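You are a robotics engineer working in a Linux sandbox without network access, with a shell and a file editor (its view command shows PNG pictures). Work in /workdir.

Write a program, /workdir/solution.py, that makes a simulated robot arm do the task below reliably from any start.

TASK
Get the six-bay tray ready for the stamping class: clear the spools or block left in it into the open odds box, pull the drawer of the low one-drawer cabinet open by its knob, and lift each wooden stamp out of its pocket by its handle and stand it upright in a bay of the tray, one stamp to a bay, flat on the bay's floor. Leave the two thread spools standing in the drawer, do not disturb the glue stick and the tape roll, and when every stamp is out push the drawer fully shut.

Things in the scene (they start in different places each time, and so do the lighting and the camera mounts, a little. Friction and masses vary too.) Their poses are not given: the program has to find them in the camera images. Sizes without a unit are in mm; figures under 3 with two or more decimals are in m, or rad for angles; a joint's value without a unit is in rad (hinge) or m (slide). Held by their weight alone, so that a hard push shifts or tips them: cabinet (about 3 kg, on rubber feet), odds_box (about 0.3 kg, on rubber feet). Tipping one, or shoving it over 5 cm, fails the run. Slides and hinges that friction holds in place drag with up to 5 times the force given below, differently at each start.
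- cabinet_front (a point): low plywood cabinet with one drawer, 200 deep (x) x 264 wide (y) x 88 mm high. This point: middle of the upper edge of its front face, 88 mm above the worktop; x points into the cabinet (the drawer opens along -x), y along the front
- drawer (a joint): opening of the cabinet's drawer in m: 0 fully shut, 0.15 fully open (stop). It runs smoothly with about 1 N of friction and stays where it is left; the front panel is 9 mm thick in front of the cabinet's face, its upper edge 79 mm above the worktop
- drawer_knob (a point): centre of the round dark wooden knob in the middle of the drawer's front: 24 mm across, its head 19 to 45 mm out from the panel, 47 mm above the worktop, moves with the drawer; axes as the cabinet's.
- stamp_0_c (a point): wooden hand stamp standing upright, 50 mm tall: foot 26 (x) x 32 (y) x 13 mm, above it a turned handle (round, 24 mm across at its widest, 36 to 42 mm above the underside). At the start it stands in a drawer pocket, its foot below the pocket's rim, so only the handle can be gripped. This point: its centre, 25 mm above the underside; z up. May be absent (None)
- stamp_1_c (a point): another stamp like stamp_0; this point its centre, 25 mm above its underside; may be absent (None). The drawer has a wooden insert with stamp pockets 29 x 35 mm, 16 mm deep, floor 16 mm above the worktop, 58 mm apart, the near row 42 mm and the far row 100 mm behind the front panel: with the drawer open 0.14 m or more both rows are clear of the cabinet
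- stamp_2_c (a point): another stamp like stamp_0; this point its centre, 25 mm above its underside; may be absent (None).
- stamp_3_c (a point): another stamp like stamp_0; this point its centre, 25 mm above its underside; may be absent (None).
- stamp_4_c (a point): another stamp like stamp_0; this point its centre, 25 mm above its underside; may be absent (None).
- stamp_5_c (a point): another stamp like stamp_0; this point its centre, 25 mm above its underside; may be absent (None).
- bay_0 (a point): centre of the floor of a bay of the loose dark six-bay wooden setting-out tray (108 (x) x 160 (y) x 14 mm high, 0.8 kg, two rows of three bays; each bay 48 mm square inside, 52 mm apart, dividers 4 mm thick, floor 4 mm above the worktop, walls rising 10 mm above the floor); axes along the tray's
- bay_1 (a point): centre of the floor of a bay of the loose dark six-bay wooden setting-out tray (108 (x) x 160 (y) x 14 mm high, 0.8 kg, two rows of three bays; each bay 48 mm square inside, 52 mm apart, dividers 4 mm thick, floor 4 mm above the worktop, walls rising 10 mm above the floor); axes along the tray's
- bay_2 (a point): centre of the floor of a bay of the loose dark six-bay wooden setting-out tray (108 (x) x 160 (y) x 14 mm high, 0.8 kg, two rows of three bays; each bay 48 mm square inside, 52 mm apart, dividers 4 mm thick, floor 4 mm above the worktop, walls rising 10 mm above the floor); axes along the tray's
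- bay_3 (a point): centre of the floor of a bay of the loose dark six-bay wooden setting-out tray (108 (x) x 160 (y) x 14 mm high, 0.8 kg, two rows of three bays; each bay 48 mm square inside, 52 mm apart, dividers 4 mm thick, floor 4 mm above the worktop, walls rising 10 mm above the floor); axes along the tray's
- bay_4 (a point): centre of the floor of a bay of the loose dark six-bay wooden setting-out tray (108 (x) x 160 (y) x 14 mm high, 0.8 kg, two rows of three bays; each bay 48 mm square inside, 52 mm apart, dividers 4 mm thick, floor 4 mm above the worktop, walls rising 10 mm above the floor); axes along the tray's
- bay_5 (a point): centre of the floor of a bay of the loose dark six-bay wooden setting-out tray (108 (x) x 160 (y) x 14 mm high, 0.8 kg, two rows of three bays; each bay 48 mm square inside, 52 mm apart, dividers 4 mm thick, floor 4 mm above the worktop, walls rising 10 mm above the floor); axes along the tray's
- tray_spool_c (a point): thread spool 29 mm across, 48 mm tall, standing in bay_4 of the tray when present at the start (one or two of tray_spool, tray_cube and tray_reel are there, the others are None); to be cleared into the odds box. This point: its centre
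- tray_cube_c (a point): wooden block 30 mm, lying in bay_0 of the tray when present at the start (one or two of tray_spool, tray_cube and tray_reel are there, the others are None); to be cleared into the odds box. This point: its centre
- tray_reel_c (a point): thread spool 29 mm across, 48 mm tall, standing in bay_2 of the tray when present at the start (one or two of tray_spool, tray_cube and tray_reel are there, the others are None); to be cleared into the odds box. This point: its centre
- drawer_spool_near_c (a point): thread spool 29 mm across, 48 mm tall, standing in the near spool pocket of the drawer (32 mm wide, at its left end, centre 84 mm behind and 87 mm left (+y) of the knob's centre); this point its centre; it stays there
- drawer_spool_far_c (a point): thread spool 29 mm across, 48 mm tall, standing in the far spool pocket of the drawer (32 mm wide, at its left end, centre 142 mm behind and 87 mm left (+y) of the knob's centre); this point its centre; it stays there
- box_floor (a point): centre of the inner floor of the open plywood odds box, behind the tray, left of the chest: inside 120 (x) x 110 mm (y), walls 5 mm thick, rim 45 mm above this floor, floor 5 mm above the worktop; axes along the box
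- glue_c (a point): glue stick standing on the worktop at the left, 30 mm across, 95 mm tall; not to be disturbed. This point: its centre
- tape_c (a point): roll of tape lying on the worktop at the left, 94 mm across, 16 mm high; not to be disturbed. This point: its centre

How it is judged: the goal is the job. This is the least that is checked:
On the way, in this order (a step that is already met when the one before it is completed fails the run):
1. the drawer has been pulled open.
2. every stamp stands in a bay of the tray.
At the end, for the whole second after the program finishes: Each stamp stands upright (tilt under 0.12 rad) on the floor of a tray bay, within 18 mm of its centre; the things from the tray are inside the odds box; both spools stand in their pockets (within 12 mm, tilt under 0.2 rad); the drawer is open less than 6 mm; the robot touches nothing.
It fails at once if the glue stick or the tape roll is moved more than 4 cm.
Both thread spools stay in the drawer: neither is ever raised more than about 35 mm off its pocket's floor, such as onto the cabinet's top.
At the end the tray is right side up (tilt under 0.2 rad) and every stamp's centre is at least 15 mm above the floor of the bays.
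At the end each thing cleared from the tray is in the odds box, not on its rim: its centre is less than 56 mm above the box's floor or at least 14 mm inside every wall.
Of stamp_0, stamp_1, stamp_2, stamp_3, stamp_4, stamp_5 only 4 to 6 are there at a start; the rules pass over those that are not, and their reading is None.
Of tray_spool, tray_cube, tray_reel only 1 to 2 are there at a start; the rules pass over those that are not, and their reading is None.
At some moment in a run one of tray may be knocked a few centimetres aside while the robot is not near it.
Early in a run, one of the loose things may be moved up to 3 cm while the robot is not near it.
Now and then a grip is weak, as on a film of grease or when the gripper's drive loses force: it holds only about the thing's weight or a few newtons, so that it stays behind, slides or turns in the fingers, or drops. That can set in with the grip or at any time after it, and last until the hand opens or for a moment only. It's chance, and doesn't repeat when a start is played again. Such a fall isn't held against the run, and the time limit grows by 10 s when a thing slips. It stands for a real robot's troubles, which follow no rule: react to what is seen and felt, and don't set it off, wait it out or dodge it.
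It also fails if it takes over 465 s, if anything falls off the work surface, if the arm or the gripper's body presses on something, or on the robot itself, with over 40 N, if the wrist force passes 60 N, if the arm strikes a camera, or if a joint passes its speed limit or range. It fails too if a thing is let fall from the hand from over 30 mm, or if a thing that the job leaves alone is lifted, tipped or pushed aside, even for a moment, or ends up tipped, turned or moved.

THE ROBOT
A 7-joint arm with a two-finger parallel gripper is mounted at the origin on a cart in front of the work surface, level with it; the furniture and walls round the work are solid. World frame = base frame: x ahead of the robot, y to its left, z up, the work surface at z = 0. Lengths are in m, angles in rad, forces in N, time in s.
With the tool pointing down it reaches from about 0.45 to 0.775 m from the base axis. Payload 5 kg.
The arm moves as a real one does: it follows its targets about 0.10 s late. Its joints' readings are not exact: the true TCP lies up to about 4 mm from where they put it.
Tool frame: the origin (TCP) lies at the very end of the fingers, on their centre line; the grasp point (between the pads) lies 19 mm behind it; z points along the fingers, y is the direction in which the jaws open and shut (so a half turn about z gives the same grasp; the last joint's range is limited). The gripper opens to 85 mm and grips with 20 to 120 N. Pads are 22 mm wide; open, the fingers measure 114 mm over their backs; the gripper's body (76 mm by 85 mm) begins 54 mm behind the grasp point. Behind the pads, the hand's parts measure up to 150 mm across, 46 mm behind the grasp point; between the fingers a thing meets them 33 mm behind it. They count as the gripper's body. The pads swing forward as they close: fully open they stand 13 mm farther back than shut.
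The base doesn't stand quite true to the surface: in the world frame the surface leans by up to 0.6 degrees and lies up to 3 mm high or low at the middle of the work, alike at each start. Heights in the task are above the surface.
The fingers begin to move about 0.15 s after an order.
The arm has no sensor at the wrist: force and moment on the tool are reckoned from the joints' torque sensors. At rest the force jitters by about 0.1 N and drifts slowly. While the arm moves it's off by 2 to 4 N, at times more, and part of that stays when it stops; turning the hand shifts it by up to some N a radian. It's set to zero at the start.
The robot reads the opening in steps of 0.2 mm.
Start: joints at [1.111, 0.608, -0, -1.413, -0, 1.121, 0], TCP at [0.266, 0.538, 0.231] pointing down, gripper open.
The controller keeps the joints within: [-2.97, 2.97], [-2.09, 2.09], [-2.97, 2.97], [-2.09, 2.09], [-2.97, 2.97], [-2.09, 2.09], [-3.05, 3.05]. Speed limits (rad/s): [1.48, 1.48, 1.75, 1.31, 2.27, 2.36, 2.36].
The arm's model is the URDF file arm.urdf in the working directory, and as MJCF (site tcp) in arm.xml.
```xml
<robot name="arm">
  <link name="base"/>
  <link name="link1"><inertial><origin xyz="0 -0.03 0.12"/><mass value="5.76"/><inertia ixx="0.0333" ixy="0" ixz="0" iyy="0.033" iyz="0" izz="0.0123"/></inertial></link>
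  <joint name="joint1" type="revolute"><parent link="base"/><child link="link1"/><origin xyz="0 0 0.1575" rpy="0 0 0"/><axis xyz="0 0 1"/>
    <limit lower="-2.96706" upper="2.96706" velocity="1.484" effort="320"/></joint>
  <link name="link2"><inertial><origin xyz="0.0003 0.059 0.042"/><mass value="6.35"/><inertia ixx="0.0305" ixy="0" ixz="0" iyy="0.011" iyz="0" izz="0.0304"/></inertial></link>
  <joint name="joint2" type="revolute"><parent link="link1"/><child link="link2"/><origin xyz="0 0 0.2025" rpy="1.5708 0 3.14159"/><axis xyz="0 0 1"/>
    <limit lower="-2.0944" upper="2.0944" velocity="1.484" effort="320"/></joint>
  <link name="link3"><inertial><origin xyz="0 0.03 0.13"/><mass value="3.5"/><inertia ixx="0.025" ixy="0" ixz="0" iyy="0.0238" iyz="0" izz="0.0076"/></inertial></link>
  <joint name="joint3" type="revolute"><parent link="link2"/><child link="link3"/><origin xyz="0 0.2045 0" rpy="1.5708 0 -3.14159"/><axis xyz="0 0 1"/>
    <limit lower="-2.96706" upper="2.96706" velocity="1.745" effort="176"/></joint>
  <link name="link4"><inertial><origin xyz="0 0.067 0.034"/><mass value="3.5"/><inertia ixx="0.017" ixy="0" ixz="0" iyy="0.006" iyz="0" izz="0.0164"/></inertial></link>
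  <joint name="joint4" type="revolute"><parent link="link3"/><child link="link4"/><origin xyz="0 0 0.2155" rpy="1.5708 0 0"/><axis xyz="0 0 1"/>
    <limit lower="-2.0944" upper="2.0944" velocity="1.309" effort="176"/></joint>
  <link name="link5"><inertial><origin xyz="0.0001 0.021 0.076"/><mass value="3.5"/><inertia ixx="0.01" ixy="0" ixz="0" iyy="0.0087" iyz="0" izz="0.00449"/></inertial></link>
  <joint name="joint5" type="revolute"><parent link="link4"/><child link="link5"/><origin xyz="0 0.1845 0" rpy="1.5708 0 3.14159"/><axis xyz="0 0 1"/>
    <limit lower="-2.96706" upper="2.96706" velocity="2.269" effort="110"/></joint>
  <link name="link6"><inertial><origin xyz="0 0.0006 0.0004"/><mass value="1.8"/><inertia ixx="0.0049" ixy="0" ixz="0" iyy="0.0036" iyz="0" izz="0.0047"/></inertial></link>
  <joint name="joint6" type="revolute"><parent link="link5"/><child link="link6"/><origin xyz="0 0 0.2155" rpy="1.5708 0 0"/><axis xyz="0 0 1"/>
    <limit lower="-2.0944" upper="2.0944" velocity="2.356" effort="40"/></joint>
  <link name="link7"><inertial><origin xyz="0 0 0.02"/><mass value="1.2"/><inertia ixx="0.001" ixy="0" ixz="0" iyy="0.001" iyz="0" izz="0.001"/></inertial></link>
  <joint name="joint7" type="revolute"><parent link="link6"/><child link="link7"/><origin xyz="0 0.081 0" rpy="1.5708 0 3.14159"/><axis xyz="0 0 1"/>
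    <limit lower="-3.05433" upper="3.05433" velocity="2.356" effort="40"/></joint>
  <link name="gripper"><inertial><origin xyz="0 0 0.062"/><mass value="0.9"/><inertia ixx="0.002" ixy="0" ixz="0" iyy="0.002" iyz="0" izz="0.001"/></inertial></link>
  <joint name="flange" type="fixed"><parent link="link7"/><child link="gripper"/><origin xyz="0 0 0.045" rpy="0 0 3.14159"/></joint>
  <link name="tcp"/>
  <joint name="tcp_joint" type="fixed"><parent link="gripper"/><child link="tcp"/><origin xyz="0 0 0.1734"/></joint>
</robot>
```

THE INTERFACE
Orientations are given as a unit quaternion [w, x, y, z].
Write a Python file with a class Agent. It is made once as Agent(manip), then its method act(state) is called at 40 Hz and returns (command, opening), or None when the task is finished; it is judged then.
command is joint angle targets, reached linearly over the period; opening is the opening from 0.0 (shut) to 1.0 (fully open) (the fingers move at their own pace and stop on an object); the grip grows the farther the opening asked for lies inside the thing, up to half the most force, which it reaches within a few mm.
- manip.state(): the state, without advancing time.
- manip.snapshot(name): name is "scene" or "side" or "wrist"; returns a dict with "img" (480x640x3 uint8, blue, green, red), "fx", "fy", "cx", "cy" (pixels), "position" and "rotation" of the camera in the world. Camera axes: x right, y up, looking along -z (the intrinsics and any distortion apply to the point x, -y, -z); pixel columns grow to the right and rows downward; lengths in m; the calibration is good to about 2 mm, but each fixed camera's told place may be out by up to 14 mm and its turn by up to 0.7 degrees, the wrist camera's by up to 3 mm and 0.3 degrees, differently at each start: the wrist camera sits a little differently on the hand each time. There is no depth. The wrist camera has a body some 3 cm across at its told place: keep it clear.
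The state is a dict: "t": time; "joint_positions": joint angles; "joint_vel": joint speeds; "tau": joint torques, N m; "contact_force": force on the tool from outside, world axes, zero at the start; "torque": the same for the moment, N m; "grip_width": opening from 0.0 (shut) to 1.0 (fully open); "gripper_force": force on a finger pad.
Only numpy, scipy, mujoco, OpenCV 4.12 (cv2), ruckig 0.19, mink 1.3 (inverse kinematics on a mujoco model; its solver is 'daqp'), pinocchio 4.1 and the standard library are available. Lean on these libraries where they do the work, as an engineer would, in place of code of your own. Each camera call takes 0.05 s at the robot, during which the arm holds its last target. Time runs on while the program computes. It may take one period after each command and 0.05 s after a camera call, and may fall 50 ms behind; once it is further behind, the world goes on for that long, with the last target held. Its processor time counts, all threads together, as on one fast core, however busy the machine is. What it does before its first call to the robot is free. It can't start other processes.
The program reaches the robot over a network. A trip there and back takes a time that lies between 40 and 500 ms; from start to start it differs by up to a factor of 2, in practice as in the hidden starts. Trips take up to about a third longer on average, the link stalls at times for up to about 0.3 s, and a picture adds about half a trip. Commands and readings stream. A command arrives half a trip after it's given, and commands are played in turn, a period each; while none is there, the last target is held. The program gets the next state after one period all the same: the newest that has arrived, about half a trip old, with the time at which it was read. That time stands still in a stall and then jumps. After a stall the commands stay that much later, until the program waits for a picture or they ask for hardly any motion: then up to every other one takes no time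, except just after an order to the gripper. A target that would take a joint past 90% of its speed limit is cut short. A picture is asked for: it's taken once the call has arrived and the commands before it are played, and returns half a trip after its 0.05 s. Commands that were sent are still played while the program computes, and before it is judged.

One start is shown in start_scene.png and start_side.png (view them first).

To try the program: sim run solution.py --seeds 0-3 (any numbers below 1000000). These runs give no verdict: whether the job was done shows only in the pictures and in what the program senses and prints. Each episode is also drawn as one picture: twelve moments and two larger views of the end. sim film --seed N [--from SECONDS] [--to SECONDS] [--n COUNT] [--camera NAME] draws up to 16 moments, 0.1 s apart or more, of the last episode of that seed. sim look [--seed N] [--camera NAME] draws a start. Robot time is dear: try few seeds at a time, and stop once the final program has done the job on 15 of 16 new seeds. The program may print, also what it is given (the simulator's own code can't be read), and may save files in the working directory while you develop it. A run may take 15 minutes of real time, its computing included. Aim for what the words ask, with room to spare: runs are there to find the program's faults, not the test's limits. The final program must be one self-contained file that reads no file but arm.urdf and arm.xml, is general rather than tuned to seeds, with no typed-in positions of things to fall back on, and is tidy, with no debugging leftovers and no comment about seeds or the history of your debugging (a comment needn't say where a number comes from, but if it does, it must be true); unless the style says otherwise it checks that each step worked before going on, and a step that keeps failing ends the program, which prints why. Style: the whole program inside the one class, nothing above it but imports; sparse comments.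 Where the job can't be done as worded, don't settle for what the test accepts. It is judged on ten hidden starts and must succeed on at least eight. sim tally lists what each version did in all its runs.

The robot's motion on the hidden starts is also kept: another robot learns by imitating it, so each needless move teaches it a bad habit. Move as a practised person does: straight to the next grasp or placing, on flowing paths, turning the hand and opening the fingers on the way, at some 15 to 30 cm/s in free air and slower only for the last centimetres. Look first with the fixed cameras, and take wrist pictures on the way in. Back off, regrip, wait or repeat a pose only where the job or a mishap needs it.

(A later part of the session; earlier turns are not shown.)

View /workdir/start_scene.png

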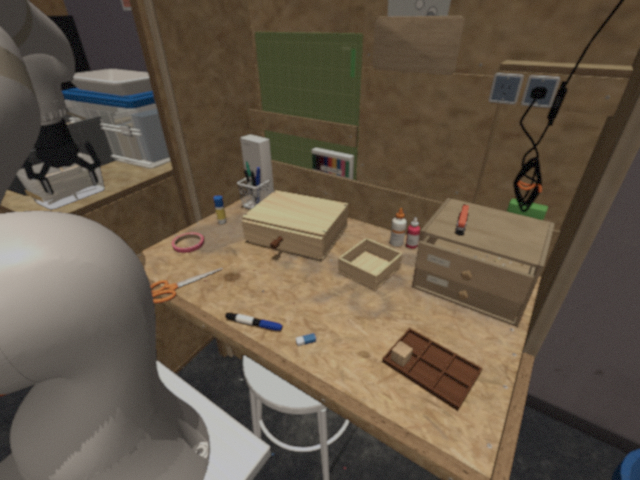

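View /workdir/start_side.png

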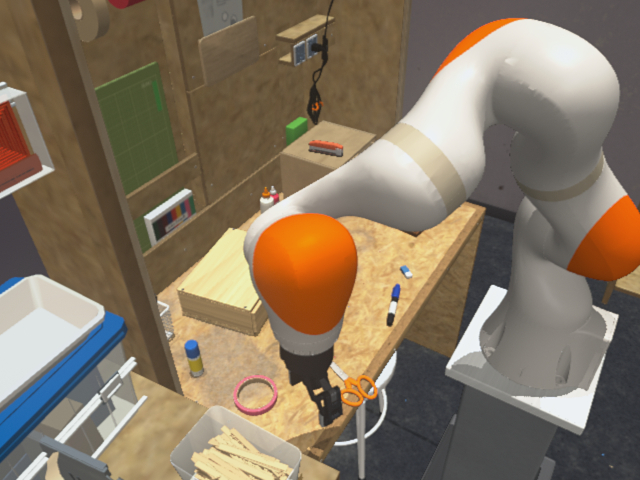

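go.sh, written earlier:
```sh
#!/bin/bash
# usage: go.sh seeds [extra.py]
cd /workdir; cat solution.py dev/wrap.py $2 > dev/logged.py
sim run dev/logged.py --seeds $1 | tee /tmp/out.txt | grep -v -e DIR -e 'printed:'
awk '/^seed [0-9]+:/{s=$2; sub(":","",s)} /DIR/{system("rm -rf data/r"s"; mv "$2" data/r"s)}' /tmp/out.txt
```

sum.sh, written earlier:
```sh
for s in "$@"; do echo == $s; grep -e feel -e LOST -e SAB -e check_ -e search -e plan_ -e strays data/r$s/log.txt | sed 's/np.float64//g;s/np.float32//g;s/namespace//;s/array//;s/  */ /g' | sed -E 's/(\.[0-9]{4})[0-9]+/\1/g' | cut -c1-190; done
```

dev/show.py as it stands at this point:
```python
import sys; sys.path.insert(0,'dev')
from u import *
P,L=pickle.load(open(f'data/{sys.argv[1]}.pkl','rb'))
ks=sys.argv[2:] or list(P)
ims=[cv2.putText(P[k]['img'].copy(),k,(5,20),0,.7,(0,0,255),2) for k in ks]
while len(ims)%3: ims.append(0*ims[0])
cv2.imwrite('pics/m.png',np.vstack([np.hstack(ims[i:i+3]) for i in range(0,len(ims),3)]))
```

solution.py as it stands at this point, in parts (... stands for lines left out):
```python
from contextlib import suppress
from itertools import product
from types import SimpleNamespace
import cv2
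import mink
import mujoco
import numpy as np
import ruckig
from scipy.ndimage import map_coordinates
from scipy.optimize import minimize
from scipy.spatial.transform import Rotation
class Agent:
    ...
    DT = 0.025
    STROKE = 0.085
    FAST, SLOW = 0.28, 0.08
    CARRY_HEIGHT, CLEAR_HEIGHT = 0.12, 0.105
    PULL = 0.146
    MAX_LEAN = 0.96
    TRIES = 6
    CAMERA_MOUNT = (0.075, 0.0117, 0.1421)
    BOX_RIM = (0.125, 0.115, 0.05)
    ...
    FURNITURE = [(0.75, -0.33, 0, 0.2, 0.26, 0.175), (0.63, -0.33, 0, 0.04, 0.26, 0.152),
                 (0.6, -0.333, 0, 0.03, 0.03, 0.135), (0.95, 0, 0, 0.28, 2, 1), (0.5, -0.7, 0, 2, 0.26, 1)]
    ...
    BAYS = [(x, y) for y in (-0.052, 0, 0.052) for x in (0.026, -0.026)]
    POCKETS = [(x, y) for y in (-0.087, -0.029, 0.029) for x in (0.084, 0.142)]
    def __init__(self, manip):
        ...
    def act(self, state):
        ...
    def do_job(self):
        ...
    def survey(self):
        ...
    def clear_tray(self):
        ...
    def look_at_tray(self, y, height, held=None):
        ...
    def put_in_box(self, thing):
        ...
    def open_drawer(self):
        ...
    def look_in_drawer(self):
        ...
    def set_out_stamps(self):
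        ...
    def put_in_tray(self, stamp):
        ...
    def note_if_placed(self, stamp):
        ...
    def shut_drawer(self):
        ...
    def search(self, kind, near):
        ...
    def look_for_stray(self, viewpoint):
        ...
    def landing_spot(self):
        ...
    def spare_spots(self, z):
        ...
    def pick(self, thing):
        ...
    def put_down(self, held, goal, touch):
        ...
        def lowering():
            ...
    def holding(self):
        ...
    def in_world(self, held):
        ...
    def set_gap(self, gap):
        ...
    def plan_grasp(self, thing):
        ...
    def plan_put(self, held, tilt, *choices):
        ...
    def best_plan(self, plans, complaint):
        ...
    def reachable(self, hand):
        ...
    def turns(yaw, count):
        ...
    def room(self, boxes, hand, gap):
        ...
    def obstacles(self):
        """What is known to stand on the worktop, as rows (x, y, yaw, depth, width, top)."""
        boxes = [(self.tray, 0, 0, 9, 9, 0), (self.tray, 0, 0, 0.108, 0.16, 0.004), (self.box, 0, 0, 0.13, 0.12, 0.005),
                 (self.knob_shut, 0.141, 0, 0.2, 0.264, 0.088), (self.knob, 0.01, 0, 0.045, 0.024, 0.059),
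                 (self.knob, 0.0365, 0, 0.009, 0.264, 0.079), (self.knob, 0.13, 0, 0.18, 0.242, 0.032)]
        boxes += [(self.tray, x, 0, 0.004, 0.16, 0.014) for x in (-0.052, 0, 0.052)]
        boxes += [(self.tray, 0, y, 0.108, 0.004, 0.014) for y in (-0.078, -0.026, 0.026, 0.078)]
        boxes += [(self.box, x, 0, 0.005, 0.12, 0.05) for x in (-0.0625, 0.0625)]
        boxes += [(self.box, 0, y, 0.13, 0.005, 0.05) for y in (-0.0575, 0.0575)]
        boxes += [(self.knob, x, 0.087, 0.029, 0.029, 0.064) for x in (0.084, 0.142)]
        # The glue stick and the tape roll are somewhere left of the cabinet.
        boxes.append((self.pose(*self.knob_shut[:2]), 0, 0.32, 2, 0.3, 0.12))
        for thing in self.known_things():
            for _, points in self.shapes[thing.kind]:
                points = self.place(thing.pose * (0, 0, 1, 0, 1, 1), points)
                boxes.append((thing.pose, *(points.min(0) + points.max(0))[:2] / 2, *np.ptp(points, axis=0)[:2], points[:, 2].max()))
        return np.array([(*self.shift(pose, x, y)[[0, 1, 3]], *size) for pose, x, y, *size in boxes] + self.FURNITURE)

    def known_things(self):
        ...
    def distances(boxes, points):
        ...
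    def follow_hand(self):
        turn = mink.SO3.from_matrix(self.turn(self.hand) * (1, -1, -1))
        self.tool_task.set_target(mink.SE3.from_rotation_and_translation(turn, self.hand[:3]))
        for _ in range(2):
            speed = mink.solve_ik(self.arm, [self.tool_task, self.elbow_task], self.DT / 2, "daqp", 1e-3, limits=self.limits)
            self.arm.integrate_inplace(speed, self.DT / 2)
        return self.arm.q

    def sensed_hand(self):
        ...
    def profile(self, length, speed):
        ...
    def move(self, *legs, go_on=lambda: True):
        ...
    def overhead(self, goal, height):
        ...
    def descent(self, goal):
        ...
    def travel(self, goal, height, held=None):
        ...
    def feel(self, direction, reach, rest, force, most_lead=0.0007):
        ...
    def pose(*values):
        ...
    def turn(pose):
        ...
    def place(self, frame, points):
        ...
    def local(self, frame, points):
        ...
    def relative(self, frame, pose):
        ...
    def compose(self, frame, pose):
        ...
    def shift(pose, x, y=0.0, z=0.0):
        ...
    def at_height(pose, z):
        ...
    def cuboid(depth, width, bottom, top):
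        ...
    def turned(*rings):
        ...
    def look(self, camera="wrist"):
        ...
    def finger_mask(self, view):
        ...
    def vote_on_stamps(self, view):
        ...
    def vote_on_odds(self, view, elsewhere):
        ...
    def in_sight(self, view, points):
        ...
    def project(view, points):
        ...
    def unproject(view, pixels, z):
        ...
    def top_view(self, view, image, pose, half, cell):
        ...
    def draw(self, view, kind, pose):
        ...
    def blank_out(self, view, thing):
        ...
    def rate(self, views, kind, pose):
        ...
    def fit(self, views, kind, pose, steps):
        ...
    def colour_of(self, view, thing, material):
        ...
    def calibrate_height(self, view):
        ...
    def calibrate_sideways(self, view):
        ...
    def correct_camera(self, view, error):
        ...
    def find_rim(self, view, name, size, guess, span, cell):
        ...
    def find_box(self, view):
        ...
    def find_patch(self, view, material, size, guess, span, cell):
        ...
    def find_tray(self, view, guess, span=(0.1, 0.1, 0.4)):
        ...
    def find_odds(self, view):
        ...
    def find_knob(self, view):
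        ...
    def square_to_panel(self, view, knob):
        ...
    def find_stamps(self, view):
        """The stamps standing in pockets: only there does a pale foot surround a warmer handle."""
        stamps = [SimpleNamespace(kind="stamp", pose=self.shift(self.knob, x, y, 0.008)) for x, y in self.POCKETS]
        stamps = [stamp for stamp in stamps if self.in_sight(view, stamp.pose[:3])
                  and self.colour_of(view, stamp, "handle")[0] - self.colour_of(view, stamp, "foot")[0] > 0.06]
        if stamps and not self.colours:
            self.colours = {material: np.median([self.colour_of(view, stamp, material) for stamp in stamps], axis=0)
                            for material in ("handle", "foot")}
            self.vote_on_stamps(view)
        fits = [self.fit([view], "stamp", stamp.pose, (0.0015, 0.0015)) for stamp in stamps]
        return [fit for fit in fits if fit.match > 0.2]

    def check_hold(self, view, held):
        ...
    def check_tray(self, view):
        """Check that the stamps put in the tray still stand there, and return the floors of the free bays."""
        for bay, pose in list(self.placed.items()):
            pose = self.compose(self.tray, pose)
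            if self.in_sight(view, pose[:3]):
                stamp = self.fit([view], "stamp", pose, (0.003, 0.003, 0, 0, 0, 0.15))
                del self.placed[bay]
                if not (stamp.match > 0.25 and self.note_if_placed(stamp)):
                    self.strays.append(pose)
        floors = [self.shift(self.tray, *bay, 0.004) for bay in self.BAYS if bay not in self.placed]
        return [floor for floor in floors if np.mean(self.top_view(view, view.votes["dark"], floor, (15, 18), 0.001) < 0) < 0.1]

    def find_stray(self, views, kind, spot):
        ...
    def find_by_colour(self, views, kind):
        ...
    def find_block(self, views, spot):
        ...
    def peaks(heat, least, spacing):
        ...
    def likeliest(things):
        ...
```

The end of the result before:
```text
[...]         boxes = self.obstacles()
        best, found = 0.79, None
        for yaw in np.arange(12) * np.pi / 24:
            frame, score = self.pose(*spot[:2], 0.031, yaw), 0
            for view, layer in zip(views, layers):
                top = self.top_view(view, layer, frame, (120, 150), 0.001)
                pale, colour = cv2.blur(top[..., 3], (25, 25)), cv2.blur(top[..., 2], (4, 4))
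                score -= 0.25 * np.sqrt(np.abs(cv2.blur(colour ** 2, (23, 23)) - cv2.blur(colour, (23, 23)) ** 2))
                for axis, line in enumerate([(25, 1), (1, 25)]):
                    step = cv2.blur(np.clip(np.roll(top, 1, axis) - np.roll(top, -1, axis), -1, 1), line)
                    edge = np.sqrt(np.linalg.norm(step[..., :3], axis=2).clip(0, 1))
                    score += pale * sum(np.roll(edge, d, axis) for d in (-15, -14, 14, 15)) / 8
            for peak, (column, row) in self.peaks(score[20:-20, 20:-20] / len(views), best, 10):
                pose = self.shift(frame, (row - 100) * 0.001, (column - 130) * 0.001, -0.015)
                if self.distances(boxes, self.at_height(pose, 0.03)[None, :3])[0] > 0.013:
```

```bash
cd /workdir && sed -n 900,920p solution.py; awk 'length>124{print FILENAME": "FNR": "length}' solution.py; cat dev/go.sh dev/sum.sh; cat /tmp/sab1.py; echo ----; cat dev/sab.py; sim tally | tail -20
```

```text
                if self.distances(boxes, self.at_height(pose, 0.03)[None, :3])[0] > 0.013:
                    best, found = peak, SimpleNamespace(kind="block", pose=pose, match=peak)
                    break
        return found

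    @staticmethod
    def peaks(heat, least, spacing):
        for _ in range(12):
            _, peak, _, pixel = cv2.minMaxLoc(heat)
            if peak < least:
                return
            yield peak, pixel
            cv2.circle(heat, pixel, spacing, 0, -1)

    @staticmethod
    def likeliest(things):
        return max(things, key=lambda thing: thing.votes, default=None)
solution.py: 431: 133
solution.py: 451: 125
solution.py: 848: 128
#!/bin/bash
# usage: go.sh seeds [extra.py]
cd /workdir; cat solution.py dev/wrap.py $2 > dev/logged.py
sim run dev/logged.py --seeds $1 | tee /tmp/out.txt | grep -v -e DIR -e 'printed:'
awk '/^seed [0-9]+:/{s=$2; sub(":","",s)} /DIR/{system("rm -rf data/r"s"; mv "$2" data/r"s)}' /tmp/out.txt
for s in "$@"; do echo == $s; grep -e feel -e LOST -e SAB -e check_ -e search -e plan_ -e look_for data/r$s/log.txt | sed 's/np.float64//g;s/np.float32//g;s/namespace//;s/array//;s/  */ /g' | sed -E 's/(\.[0-9]{4})[0-9]+/\1/g' | cut -c1-190; done
_rng=np.random.default_rng()
_pick=Agent.pick
def _pk2(s,thing):
    held=yield from _pick(s,thing)
    if not getattr(s,'_rec',False) and (thing.kind in KINDS) and getattr(s,'_ns',0)<NMAX:
        s._ns=getattr(s,'_ns',0)+1
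        s._cd=int(_rng.uniform(*WHEN[thing.kind=='stamp'])*40); s._p('SABOTAGE in',s._cd/40)
    s._rec=False
    return held
Agent.pick=_pk2
_se=Agent.search
def _se2(s,*a):
    r=yield from _se(s,*a); s._rec=True; return r
Agent.search=_se2
def SABOTAGE(s,r):
    s._cd=getattr(s,'_cd',-100)-1
    return (r[0],r[1]+.07) if -12<s._cd<0 else r
KINDS=('stamp','spool','block'); NMAX=4; WHEN=[(.7,1.6),(1.3,2.2)]
----
_rng=np.random.default_rng()
_pick=Agent.pick
def _pk2(s,thing):
    held=yield from _pick(s,thing)
    if not getattr(s,'_rec',False) and (thing.kind in KINDS) and getattr(s,'_ns',0)<NMAX:
        s._ns=getattr(s,'_ns',0)+1
        s._cd=int(_rng.uniform(*WHEN[thing.kind=='stamp'])*40); s._p('SABOTAGE in',s._cd/40)
    s._rec=False
    return held
Agent.pick=_pk2
_se=Agent.search
def _se2(s,*a):
    r=yield from _se(s,*a); s._rec=True; return r
Agent.search=_se2
def SABOTAGE(s,r):
    s._cd=getattr(s,'_cd',-100)-1
    return (r[0],r[1]+.07) if -12<s._cd<0 else r
versions 1-4: 7 runs
version 5, dev/e3.py: 1 runs, on seeds 0; peak wrist force 35 N, highest fall 19 mm, largest shift of a thing to be left alone 0 mm
version 6, dev/p0.py: 12 runs, on seeds 4-15; peak wrist force 0 N, highest fall 0 mm, largest shift of a thing to be left alone 0 mm
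version 7, dev/logged.py: 3 runs, on seeds 10-12; peak wrist force 26 N, highest fall 30 mm, largest shift of a thing to be left alone 0 mm
version 8, dev/logged.py: 2 runs, on seeds 0-1; peak wrist force 48 N, highest fall 0 mm, largest shift of a thing to be left alone 0 mm
version 9, dev/logged.py: 4 runs, on seeds 12-15; peak wrist force 25 N, highest fall 0 mm, largest shift of a thing to be left alone 0 mm
version 10, dev/logged.py: 4 runs, on seeds 14-17; peak wrist force 43 N, highest fall 0 mm, largest shift of a thing to be left alone 0 mm
version 11, dev/logged.py: 3 runs, on seeds 14,18-19; peak wrist force 64 N, highest fall 80 mm, largest shift of a thing to be left alone 0 mm
version 12, dev/logged.py: 3 runs, on seeds 7-8,19; peak wrist force 88 N, highest fall 78 mm, largest shift of a thing to be left alone 0 mm
version 13, dev/logged.py: 3 runs, on seeds 6-8; peak wrist force 60 N, highest fall 78 mm, largest shift of a thing to be left alone 0 mm
version 14, dev/logged.py: 3 runs, on seeds 1,3,6; peak wrist force 41 N, highest fall 78 mm, largest shift of a thing to be left alone 0 mm
version 15, dev/logged.py: 4 runs, on seeds 20-23; peak wrist force 26 N, highest fall 0 mm, largest shift of a thing to be left alone 0 mm
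version 16, dev/logged.py: 2 runs, on seeds 1-2; peak wrist force 19 N, highest fall 2 mm, largest shift of a thing to be left alone 0 mm
The program as it stands hasn't run.
```

```bash
cd /workdir && python - <<'E'
s=open('solution.py').read()
def rep(a,b):
    global s
    assert s.count(a)==1,a
    s=s.replace(a,b)
rep("""                boxes.append((thing.pose, *(points.min(0) + points.max(0))[:2] / 2, *np.ptp(points, axis=0)[:2], points[:, 2].max()))
""","""                low, high = points.min(0), points.max(0)
                boxes.append((thing.pose, *(low + high)[:2] / 2, *(high - low)[:2], high[2]))
""")
rep("""        for _ in range(2):
            speed = mink.solve_ik(self.arm, [self.tool_task, self.elbow_task], self.DT / 2, "daqp", 1e-3, limits=self.limits)
""","""        tasks = [self.tool_task, self.elbow_task]
        for _ in range(2):
            speed = mink.solve_ik(self.arm, tasks, self.DT / 2, "daqp", 1e-3, limits=self.limits)
""")
rep("""        return [floor for floor in floors if np.mean(self.top_view(view, view.votes["dark"], floor, (15, 18), 0.001) < 0) < 0.1]
""","""        return [floor for floor in floors
                if np.mean(self.top_view(view, view.votes["dark"], floor, (15, 18), 0.001) < 0) < 0.1]
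""")
rep("if fit.match > 0.2]","if fit.match > 0.05]")
open('solution.py','w').write(s)
E
python -c "import ast;ast.parse(open('solution.py').read())"; python - <<'E'
import re
s=open('/workdir/solution.py').read()
for m in re.findall(r'def (\w+)',s)+re.findall(r'^    ([A-Z_]+)\b',s,re.M):
    if len(re.findall(r'\b'+m+r'\b',s))<2: print('unused',m)
E
dev/go.sh 3,6 /tmp/sab1.py; bash dev/sum.sh 3 6
```

```text
unused __init__
unused act
seed 3: stopped at 14.57 s: the arm or the gripper's body pressed on something with over 40 N (gripper body on drawer_chest_c0) (14.57 s, 0.89 s of it while the program computed)
  peaks (forces smoothed over 0.04 s; joint_speed as a share of its limit): {'wrist_N': 42.67, 'joint_speed': 0.47}
seed 6: ran (165.12 s, 6.75 s of it while the program computed)
  peaks (forces smoothed over 0.04 s; joint_speed as a share of its limit): {'wrist_N': 17.26, 'joint_speed': 0.64}
    Done: 2 in the odds box, 5 stamps in the tray, drawer shut.
seed 3 drawn, picture: /workdir/pics/film_53_3.png
seed 6 drawn, picture: /workdir/pics/film_53_6.png
2 run
== 3
4.69 plan_grasp (hand=([ 0.3863, -0.3517, 0.02 , -0.2886, 0. , 0. ]), width=(0.0289), gap=(0.047), grip=0.0275, can_stand=False, cost=(1.1424), room=(0.006))
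6.39 SABOTAGE in 1.3
8.46 travel ('LOST', 0.0, 33.5)
9.49 pic 2 wrist look_for_stray
11.17 pic 3 wrist look_for_stray
11.64 search (kind='spool', pose=([ 0.565 , -0.2097, 0.0145, 1.529 , 1.5708, 0. ]), votes=(7885.5156), area=np.int64(10235), match=(0.5))
11.64 plan_grasp (hand=([ 0.5649, -0.2121, 0.0162, 1.529 , 0.63 , 0. ]), width=(0.0289), gap=(0.0469), grip=0.0275, can_stand=False, cost=(2.9493), room=(0.0010))
== 6
4.88 plan_grasp (hand=([ 0.4328, -0.3395, 0.02 , -0.1528, 0. , 0. ]), width=(0.029), gap=(0.047), grip=0.0275, can_stand=False, cost=(1.1428), room=(0.006))
6.62 SABOTAGE in 1.35
8.79 travel ('LOST', 0.0, 27.6)
9.78 pic 2 wrist look_for_stray
11.23 pic 3 wrist look_for_stray
11.77 search (kind='spool', pose=([ 0.514 , -0.1369, 0.0145, 0.0396, 1.5708, 0. ]), votes=(7114.6000), area=np.int64(9326), match=(0.4963))
11.77 plan_grasp (hand=([ 0.514 , -0.1369, 0.0065, 0.0396, 0. , 0. ]), width=(0.029), gap=(0.047), grip=0.0275, can_stand=False, cost=(1.1459), room=(0.0065))
15.75 plan_put [ 0.6753 -0.1063 0.0135 0.08 0. 0. ]
19.83 plan_grasp (hand=([ 0.4517, -0.2012, 0.019 , -0.1601, 0. , 0. ]), width=(0.0300), gap=(0.048), grip=0.0285, can_stand=False, cost=(1.4610), room=(0.0049))
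21.61 SABOTAGE in 1.425
23.86 plan_put [ 0.6296 -0.1115 0.022 0.08 0. 0. ]
23.86 put_down LOST
24.70 pic 7 wrist look_for_stray
26.15 pic 8 wrist look_for_stray
27.57 pic 9 wrist look_for_stray
28.91 pic 10 wrist look_for_stray
29.38 search (kind='block', pose=([ 0.639 , -0.1378, 0.016 , 0.1309, 0. , 0. ]), match=0.8552)
36.72 plan_grasp (hand=([0.5308, 0.093 , 0.037 , 0.028 , 0. , 0. ]), width=(0.024), gap=(0.0419), grip=0.0216, can_stand=np.True_, cost=(-1.2599), room=(0.0050))
41.11 check_hold [-0. -0. 0.018 0. 0. -0. ]
41.11 check_tray (6, 0, [])
41.11 plan_put [ 0.4908 -0.3059 0.025 -0.1518 0. 0. ]
42.88 feel (True, ([ 0.4908, -0.3059, 0.0249]), array([0.7525, 0.0387, 6.3044]), 11.8)
43.06 plan_grasp (hand=([0.5291, 0.1521, 0.037 , 0.028 , 0. , 0. ]), width=(0.024), gap=(0.0419), grip=0.0216, can_stand=np.True_, cost=(-1.2330), room=(0.0050))
46.38 SABOTAGE in 2.05
50.27 pic 15 wrist look_for_stray
52.27 pic 16 wrist look_for_stray
52.87 search (kind='stamp', pose=([ 0.4367, -0.4009, 0.012 , 4.0951, 1.6 , 0. ]), votes=(5691.0981), area=np.int64(9738), match=(0.7556))
52.87 plan_grasp (hand=([ 0.4552, -0.3748, 0.0049, 0.9535, 0. , 0. ]), width=(0.032), gap=(0.05), grip=0.0245, can_stand=False, cost=(1.2830), room=(0.0049))
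55.34 plan_put [ 0.4868 -0.0306 0.009 1.5708 0.0292 0. ]
61.15 pic 17 wrist look_for_stray
62.75 pic 18 wrist look_for_stray
63.27 search (kind='stamp', pose=([ 0.4884, -0.0639, 0.012 , 4.635 , 1.6 , 0. ]), votes=(5513.7046), area=np.int64(8570), match=(0.9041))
63.27 plan_grasp (hand=([ 0.4888, -0.0584, 0.0121, 1.4934, -0.84 , 0. ]), width=(0.0240), gap=(0.042), grip=0.0216, can_stand=np.True_, cost=(0.3640), room=(0.0039))
70.92 feel (False, ([ 0.4888, -0.0584, 0.0121]), array([-4.6725, 1.9994, 4.4814]), 0.0)
76.21 check_hold [-0.0037 0. 0.004 0. -0.76 3.1416]
76.21 check_tray (5, 0, [[1.3, -0.5]])
76.21 plan_put [ 0.4393 -0.2981 0.0375 1.4198 0.76 0. ]
81.78 feel (True, ([ 0.4393, -0.2981, 0.0358]), array([-4.6858, -0.1706, 3.7079]), 9.9)
81.95 plan_grasp (hand=([0.5885, 0.1537, 0.037 , 0.028 , 0. , 0. ]), width=(0.024), gap=(0.0419), grip=0.0216, can_stand=np.True_, cost=(-1.0512), room=(0.0050))
86.81 SABOTAGE in 2.15
90.48 pic 21 wrist look_for_stray
92.25 pic 22 wrist look_for_stray
94.12 pic 23 wrist look_for_stray
95.98 pic 24 wrist look_for_stray
98.05 pic 25 wrist look_for_stray
100.35 pic 26 wrist look_for_stray
102.34 pic 27 wrist look_for_stray
102.92 search (kind='stamp', pose=([ 0.4294, -0.284 , 0.0256, 4.2549, 1.4559, -0.092 ]), votes=(3322.1480), area=np.int64(7148), match=(0.5570))
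102.92 plan_grasp (hand=([ 0.4435, -0.2555, 0.0179, 1.1133, 0. , 0. ]), width=(0.0342), gap=(0.0522), grip=0.0245, can_stand=False, cost=(1.4669), room=(0.0038))
108.57 feel (False, ([ 0.4435, -0.2555, 0.0179]), array([-2.8743, 3.0881, 2.0949]), 0.0)
108.92 plan_put [ 0.4871 -0.0297 0.0145 1.5708 -0.1149 0. ]
114.44 pic 28 wrist look_for_stray
116.16 pic 29 wrist look_for_stray
116.60 search (kind='stamp', pose=([ 0.4893, -0.0628, 0.012 , 4.7117, 1.71 , 1.5708]), votes=(5467.1471), area=np.int64(8157), match=(0.9005))
116.60 plan_grasp (hand=([ 0.4893, -0.0573, 0.0121, 1.5701, -0.84 , 0. ]), width=(0.0240), gap=(0.042), grip=0.0216, can_stand=np.True_, cost=(0.4055), room=(0.0039))
124.42 feel (False, ([ 0.4893, -0.0573, 0.0121]), array([-4.7546, 2.2543, 4.5759]), 0.0)
129.69 check_hold [-0.0038 0. 0.004 0. -0.87 -1.5708]
129.69 check_tray (4, 0, [[1.4, -1.4], [-1.0, -11.8]])
129.69 plan_put [ 0.498 -0.2552 0.0376 1.4189 0.87 0. ]
136.38 feel (True, ([ 0.498 , -0.2552, 0.035 ]), array([-5.2391, -1.4032, 3.523 ]), 9.9)
136.56 plan_grasp (hand=([0.5276, 0.2109, 0.037 , 1.5988, 0. , 0. ]), width=(0.024), gap=(0.0419), grip=0.0216, can_stand=np.True_, cost=(-1.2330), room=(0.0043))
144.26 check_hold [ 0. -0. 0.018 0. -0. -1.5708]
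144.26 check_tray (3, 0, [[1.3, -1.4], [-1.1, -11.8], [-1.0, -3.4]])
144.26 plan_put [ 0.4467 -0.2467 0.025 -0.1498 0. 0. ]
145.80 feel (True, ([ 0.4467, -0.2467, 0.0249]), array([ 0.3668, -0.8819, 5.2487]), 11.6)
145.98 plan_grasp (hand=([0.5867, 0.2129, 0.037 , 0.028 , 0. , 0. ]), width=(0.024), gap=(0.0419), grip=0.0216, can_stand=np.True_, cost=(-1.2333), room=(0.0050))
152.46 check_hold [ 0. 0. 0.018 0. -0. -0. ]
152.46 check_tray (2, 0, [[1.0, -2.1], [-1.2, -12.4], [-0.9, -4.7], [-0.5, -0.3]])
152.46 plan_put [ 0.5053 -0.203 0.025 -0.1478 0. 0. ]
154.33 feel (True, ([ 0.5053, -0.203 , 0.0249]), array([-0.4111, -0.7753, 4.7068]), 11.7)
156.09 check_tray (1, 0, [[1.2, -2.0], [-1.1, -12.7], [-1.0, -4.7], [-0.5, -0.4], [-1.2, -0.4]])
162.25 feel (True, ([0.5674, 0.182 , 0.032 ]), array([-8.8704, 3.5265, 2.8924]), 4.1)
```

```bash
cd /workdir && sim film --seed 3 --from 11.5 --to 14.57 --n 9; cat dev/u.py | head -60; grep -n "trace" dev/wrap.py
```

```text
picture: /workdir/pics/part_0_3.png
import numpy as np, cv2, pickle, mujoco
from scipy.spatial.transform import Rotation as Rot
np.set_printoptions(precision=4,suppress=True,linewidth=160)
def RR(s): return Rot.from_quat(s['rotation'],scalar_first=True).as_matrix()@np.diag([1,-1,-1])
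def proj(s,P):
    c=(np.asarray(P)-s['position'])@RR(s)
    return np.stack([s['fx']*c[...,0]/c[...,2]+s['cx'],s['fy']*c[...,1]/c[...,2]+s['cy']],-1)
def back(s,u,v,z):
    d=RR(s)@np.array([(u-s['cx'])/s['fx'],(v-s['cy'])/s['fy'],1]); p=np.array(s['position'])
    return p+d*(z-p[2])/d[2]
def ortho(s,z,x0=.2,x1=1.0,y0=-.55,y1=.65,res=.001,grid=True):
    xs=np.arange(x1,x0,-res); ys=np.arange(y1,y0,-res)
    X,Y=np.meshgrid(xs,ys,indexing='ij')
    uv=proj(s,np.stack([X,Y,0*X+z],-1)).astype(np.float32)
    im=cv2.remap(s['img'],uv[...,0],uv[...,1],cv2.INTER_CUBIC)
    if grid:
      for x in np.arange(.2,1.01,.1):
        for y in np.arange(-.5,.61,.1):
            p=(int((y1-y)/res),int((x1-x)/res)); cv2.circle(im,p,2,(255,0,0),-1); cv2.putText(im,'%.1f,%.1f'%(x,y),p,0,.35,(255,255,255))
    return im
M=mujoco.MjModel.from_xml_path('/workdir/arm.xml'); D=mujoco.MjData(M)
def fk(q):
    D.qpos[:]=q; mujoco.mj_kinematics(M,D); return D.site_xpos[0].copy(), D.site_xmat[0].reshape(3,3).copy()
def chrom(img,s=1.0):
    f=np.log(cv2.GaussianBlur(img.astype(np.float32),(0,0),s)+1)
    return f[...,2]-f[...,1], f[...,1]-f[...,0]
def pic(seed,n): return pickle.load(open(f'/workdir/data/r{seed}/{n:03d}.pkl','rb'))
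def trace(seed): return np.fromfile(f'/workdir/data/r{seed}/trace.bin').reshape(-1,16)
def mont(ims,c=4,f=.75,fn='m'):
    ims=[cv2.resize(i,None,fx=f,fy=f,interpolation=cv2.INTER_AREA) for i in ims]
    while len(ims)%c: ims.append(0*ims[0])
    cv2.imwrite(f'/workdir/pics/{fn}.png',np.vstack([np.hstack(ims[i:i+c]) for i in range(0,len(ims),c)]))
import sys; sys.path.insert(0,'/workdir')
class FM:
    def snapshot(s,n): return s.d
    def state(s): return s.d['st']
def agent():
    import solution; return solution.Agent(FM())
def load(A,d,attrs=True):
    A.manip.d=d
    if 'attrs' in d:
        for k,v in d['attrs'].items():
            if attrs or k in('hand','gap'): setattr(A,k,v)
    else: A.state=d['st']; A.hand=A.sensed_hand()
    return A.look(d.get('name','wrist'))
11:        e=dict(d); e.update(name=name, st=s.m.state(), by=[f.name for f in __import__('traceback').extract_stack()][-3],
18:        s._f=open(s._dir+'/log.txt','w',buffering=1); s._t=open(s._dir+'/trace.bin','wb',buffering=0)
```

View /workdir/pics/part_0_3.png

```bash
cd /workdir && cat dev/wrap.py | sed -n 15,45p; python - <<'E'
import sys; sys.path.insert(0,'dev')
from u import *
T=trace(3); print(T[-60::4])
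d=pic(3,0); cv2.imwrite('pics/m.png',cv2.resize(d['img'],None,fx=2,fy=2))
E
```

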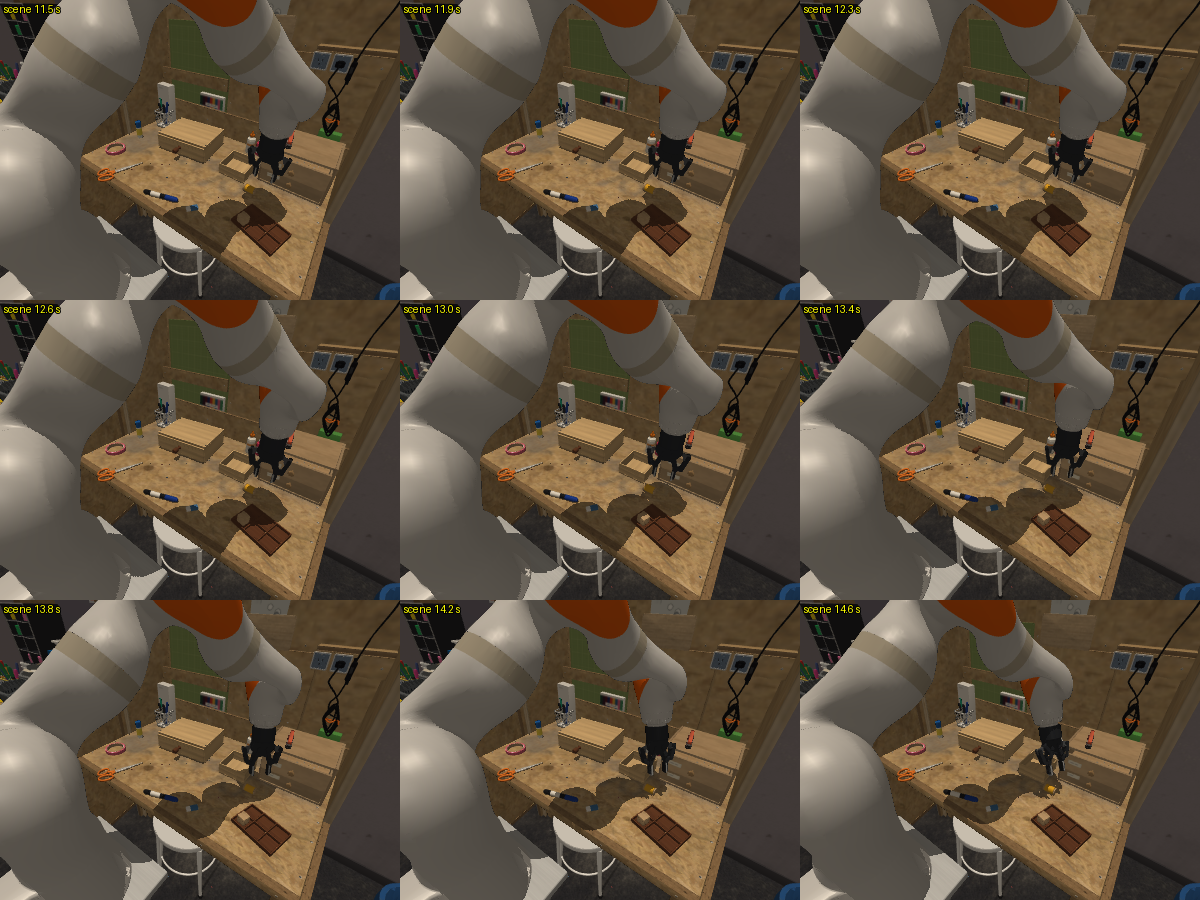

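```text
class Agent(_Base):
    def __init__(s, m):
        s._dir='data/run_%d'%int.from_bytes(_os.urandom(4),'little'); _os.makedirs(s._dir); print('DIR',s._dir)
        s._f=open(s._dir+'/log.txt','w',buffering=1); s._t=open(s._dir+'/trace.bin','wb',buffering=0)
        super().__init__(_M(m,s))
    def _p(s,*a): print('%.2f'%s.state['t'],*a,file=s._f)
    def act(s, st):
        r=super().act(st)
        np.r_[st['t'],s.hand,s.gap,s.sensed_hand()[:3],st['contact_force'],st['grip_width']*.085,st['gripper_force']].tofile(s._t)
        if r is not None and 'SABOTAGE' in globals(): r=SABOTAGE(s,r)
        return r
def _wrap(name, show):
    f=getattr(_Base,name,None)
    if f is None: return
    if _insp.isgeneratorfunction(f):
        def g(s,*a,**k):
            r=yield from f(s,*a,**k); s._p(name,show(s,a,r)); return r
    else:
        def g(s,*a,**k):
            r=f(s,*a,**k); s._p(name,show(s,a,r)); return r
    setattr(Agent,name,g)
_wrap('fit',lambda s,a,r:'%s %s v=%.0f m=%.2f a=%d'%(r.kind,r.pose,r.votes,r.match,r.area))
_wrap('find_rim',lambda s,a,r:(a[1],r))
_wrap('correct_camera',lambda s,a,r:s.camera_shift)
_wrap('feel',lambda s,a,r:(r,s.hand[:3],s.state['contact_force']-s.rest_force,round(s.state['gripper_force'],1)))
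_wrap('travel',lambda s,a,r:('' if r else 'LOST',round(s.state['gripper_force'],1),round(s.state['grip_width']*85,1)))
_wrap('put_down',lambda s,a,r:('' if r else 'LOST'))
_wrap('check_hold',lambda s,a,r:a[1].pose)
_wrap('look_in_drawer',lambda s,a,r:(s.local(s.knob_shut,s.knob[:3]),len(s.waiting)))
_wrap('check_tray',lambda s,a,r:(len(r),len(s.strays),[np.round((p[:2]-b)*1000,1).tolist() for b,p in s.placed.items()]))
for _n in ('search','plan_grasp','plan_put','square_to_panel'): _wrap(_n,lambda s,a,r:r)
[[12.875   0.5364 -0.2479  0.1157  0.4406  0.1816  0.      0.047   0.5287 -0.2575  0.1185 -1.2537 -2.4068 -1.7284  0.0471  0.    ]
 [13.0583  0.5379 -0.2459  0.1151  0.499   0.2056  0.      0.047   0.5315 -0.254   0.1175 -0.898  -1.9313 -1.3419  0.0471  0.    ]
 [13.1417  0.5394 -0.244   0.1145  0.5573  0.2296  0.      0.047   0.5328 -0.2524  0.117  -1.143  -2.4258 -1.5453  0.0471  0.    ]
 [13.2583  0.541  -0.2421  0.114   0.6157  0.2537  0.      0.047   0.5345 -0.2502  0.1163 -1.4499 -3.5008 -1.8999  0.0471  0.    ]
 [13.3583  0.5425 -0.2402  0.1134  0.674   0.2777  0.      0.047   0.5361 -0.2483  0.1158  0.1525 -2.3195 -2.6411  0.0471  0.    ]
 [13.45    0.544  -0.2383  0.1128  0.7324  0.3018  0.      0.047   0.5375 -0.2465  0.1152 -1.4416 -2.5296 -1.1226  0.0471  0.    ]
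 [13.5583  0.5455 -0.2364  0.1122  0.7908  0.3258  0.      0.047   0.5389 -0.2447  0.1147 -0.4918 -1.6424 -1.3946  0.0471  0.    ]
 [13.6583  0.5471 -0.2344  0.1117  0.8491  0.3499  0.      0.047   0.5404 -0.2428  0.1141  0.1946 -1.7223 -0.6042  0.0471  0.    ]
 [13.7583  0.5486 -0.2325  0.1111  0.9075  0.3739  0.      0.047   0.5419 -0.2409  0.1136 -2.3226 -2.3825 -1.1444  0.0471  0.    ]
 [13.8167  0.5501 -0.2306  0.1105  0.9658  0.3979  0.      0.047   0.5428 -0.2398  0.1132 -0.2946 -2.1677 -0.8793  0.0471  0.    ]
 [13.9333  0.5516 -0.2287  0.11    1.0242  0.422   0.      0.047   0.5446 -0.2376  0.1125 -0.699  -1.3215 -1.0106  0.0471  0.    ]
 [14.025   0.5532 -0.2268  0.1094  1.0825  0.446   0.      0.047   0.546  -0.2358  0.112  -1.1997 -1.5969 -1.4928  0.0471  0.    ]
 [14.125   0.5547 -0.2249  0.1088  1.1409  0.4701  0.      0.047   0.5475 -0.2339  0.1114 -0.9915 -1.7734 -1.9352  0.0471  0.    ]
 [14.2167  0.5562 -0.2229  0.1082  1.1992  0.4941  0.      0.047   0.5489 -0.2321  0.1109  0.0848 -1.8443 -0.7088  0.0471  0.    ]
 [14.3167  0.5578 -0.221   0.1077  1.2576  0.5182  0.      0.047   0.5504 -0.2302  0.1103 -1.0554 -2.1594 -2.0326  0.0471  0.    ]]
```

```bash
cd /workdir && python - <<'E'
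import sys; sys.path.insert(0,'dev')
from u import *
from itertools import product
T=trace(3); A=agent()
F=np.array(A.FURNITURE)
print(T[-3:])
for r in T[-100::6]:
    print(r[0], r[1:6], [round(A.room(F[i:i+1],r[1:7],r[7]),4) for i in range(3)])
ims=[]
for n in (0,2,3):
    d=pic(3,n); im=cv2.resize(d['img'],None,fx=1.5,fy=1.5)
    for x,y,_,dx,dy,t in F[:3]:
        C=np.array(list(product((x-dx/2,x+dx/2),(y-dy/2,y+dy/2),(0,t))))
        uv=(proj(d,C)*1.5).astype(int)
        for i in range(8):
            for b in (1,2,4):
                if not i&b: cv2.line(im,tuple(map(int,uv[i])),tuple(map(int,uv[i|b])),(0,255,0),1)
    ims.append(im)
mont(ims,2,1)
E
sim film --seed 3 --from 13.8 --to 14.57 --n 4 --camera side
```

View /workdir/pics/m.png

```text
[[14.3417  0.5581 -0.2205  0.1075  1.2721  0.5242  0.      0.047   0.5508 -0.2297  0.1102 -0.1932 -1.7936 -1.4663  0.0471  0.    ]
 [14.3667  0.5585 -0.2201  0.1074  1.2867  0.5302  0.      0.047   0.5512 -0.2293  0.1101 -0.3396 -2.7924 -1.9536  0.0471  0.    ]
 [14.3917  0.5589 -0.2196  0.1072  1.3013  0.5362  0.      0.047   0.5516 -0.2288  0.1099 -2.6447 -3.8196 -0.0325  0.0471  0.    ]]
11.0833 [ 0.5248 -0.2623  0.12    0.      0.    ] [np.float64(0.0774), np.float64(0.0687), np.float64(0.0521)]
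12.0667 [ 0.525  -0.2622  0.12    0.0047  0.002 ] [np.float64(0.0771), np.float64(0.0684), np.float64(0.0525)]
12.2167 [ 0.526  -0.2609  0.1196  0.0429  0.0177] [np.float64(0.0744), np.float64(0.0655), np.float64(0.0508)]
12.4 [ 0.528  -0.2584  0.1188  0.1197  0.0493] [np.float64(0.0692), np.float64(0.0593), np.float64(0.0479)]
12.5417 [ 0.5303 -0.2555  0.118   0.2072  0.0854] [np.float64(0.0635), np.float64(0.0517), np.float64(0.0456)]
12.6917 [ 0.5326 -0.2526  0.1171  0.2948  0.1215] [np.float64(0.0581), np.float64(0.0442), np.float64(0.0438)]
12.7917 [ 0.5348 -0.2498  0.1162  0.3823  0.1575] [np.float64(0.053), np.float64(0.0371), np.float64(0.0436)]
12.9917 [ 0.5371 -0.2469  0.1154  0.4698  0.1936] [np.float64(0.0488), np.float64(0.0303), np.float64(0.0454)]
13.1417 [ 0.5394 -0.244   0.1145  0.5573  0.2296] [np.float64(0.0457), np.float64(0.024), np.float64(0.0477)]
13.3083 [ 0.5417 -0.2411  0.1137  0.6449  0.2657] [np.float64(0.0381), np.float64(0.0181), np.float64(0.0501)]
13.45 [ 0.544  -0.2383  0.1128  0.7324  0.3018] [np.float64(0.0311), np.float64(0.0127), np.float64(0.053)]
13.6083 [ 0.5463 -0.2354  0.112   0.8199  0.3378] [np.float64(0.0249), np.float64(0.0079), np.float64(0.057)]
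13.7583 [ 0.5486 -0.2325  0.1111  0.9075  0.3739] [np.float64(0.0196), np.float64(0.0036), np.float64(0.0615)]
13.8833 [ 0.5509 -0.2296  0.1102  0.995   0.41  ] [np.float64(0.0152), np.float64(-0.0002), np.float64(0.0648)]
14.025 [ 0.5532 -0.2268  0.1094  1.0825  0.446 ] [np.float64(0.0119), np.float64(-0.0035), np.float64(0.0688)]
14.175 [ 0.5555 -0.2239  0.1085  1.17    0.4821] [np.float64(0.0096), np.float64(-0.0064), np.float64(0.0734)]
14.3167 [ 0.5578 -0.221   0.1077  1.2576  0.5182] [np.float64(0.0085), np.float64(-0.0087), np.float64(0.0785)]
picture: /workdir/pics/part_1_3.png
```

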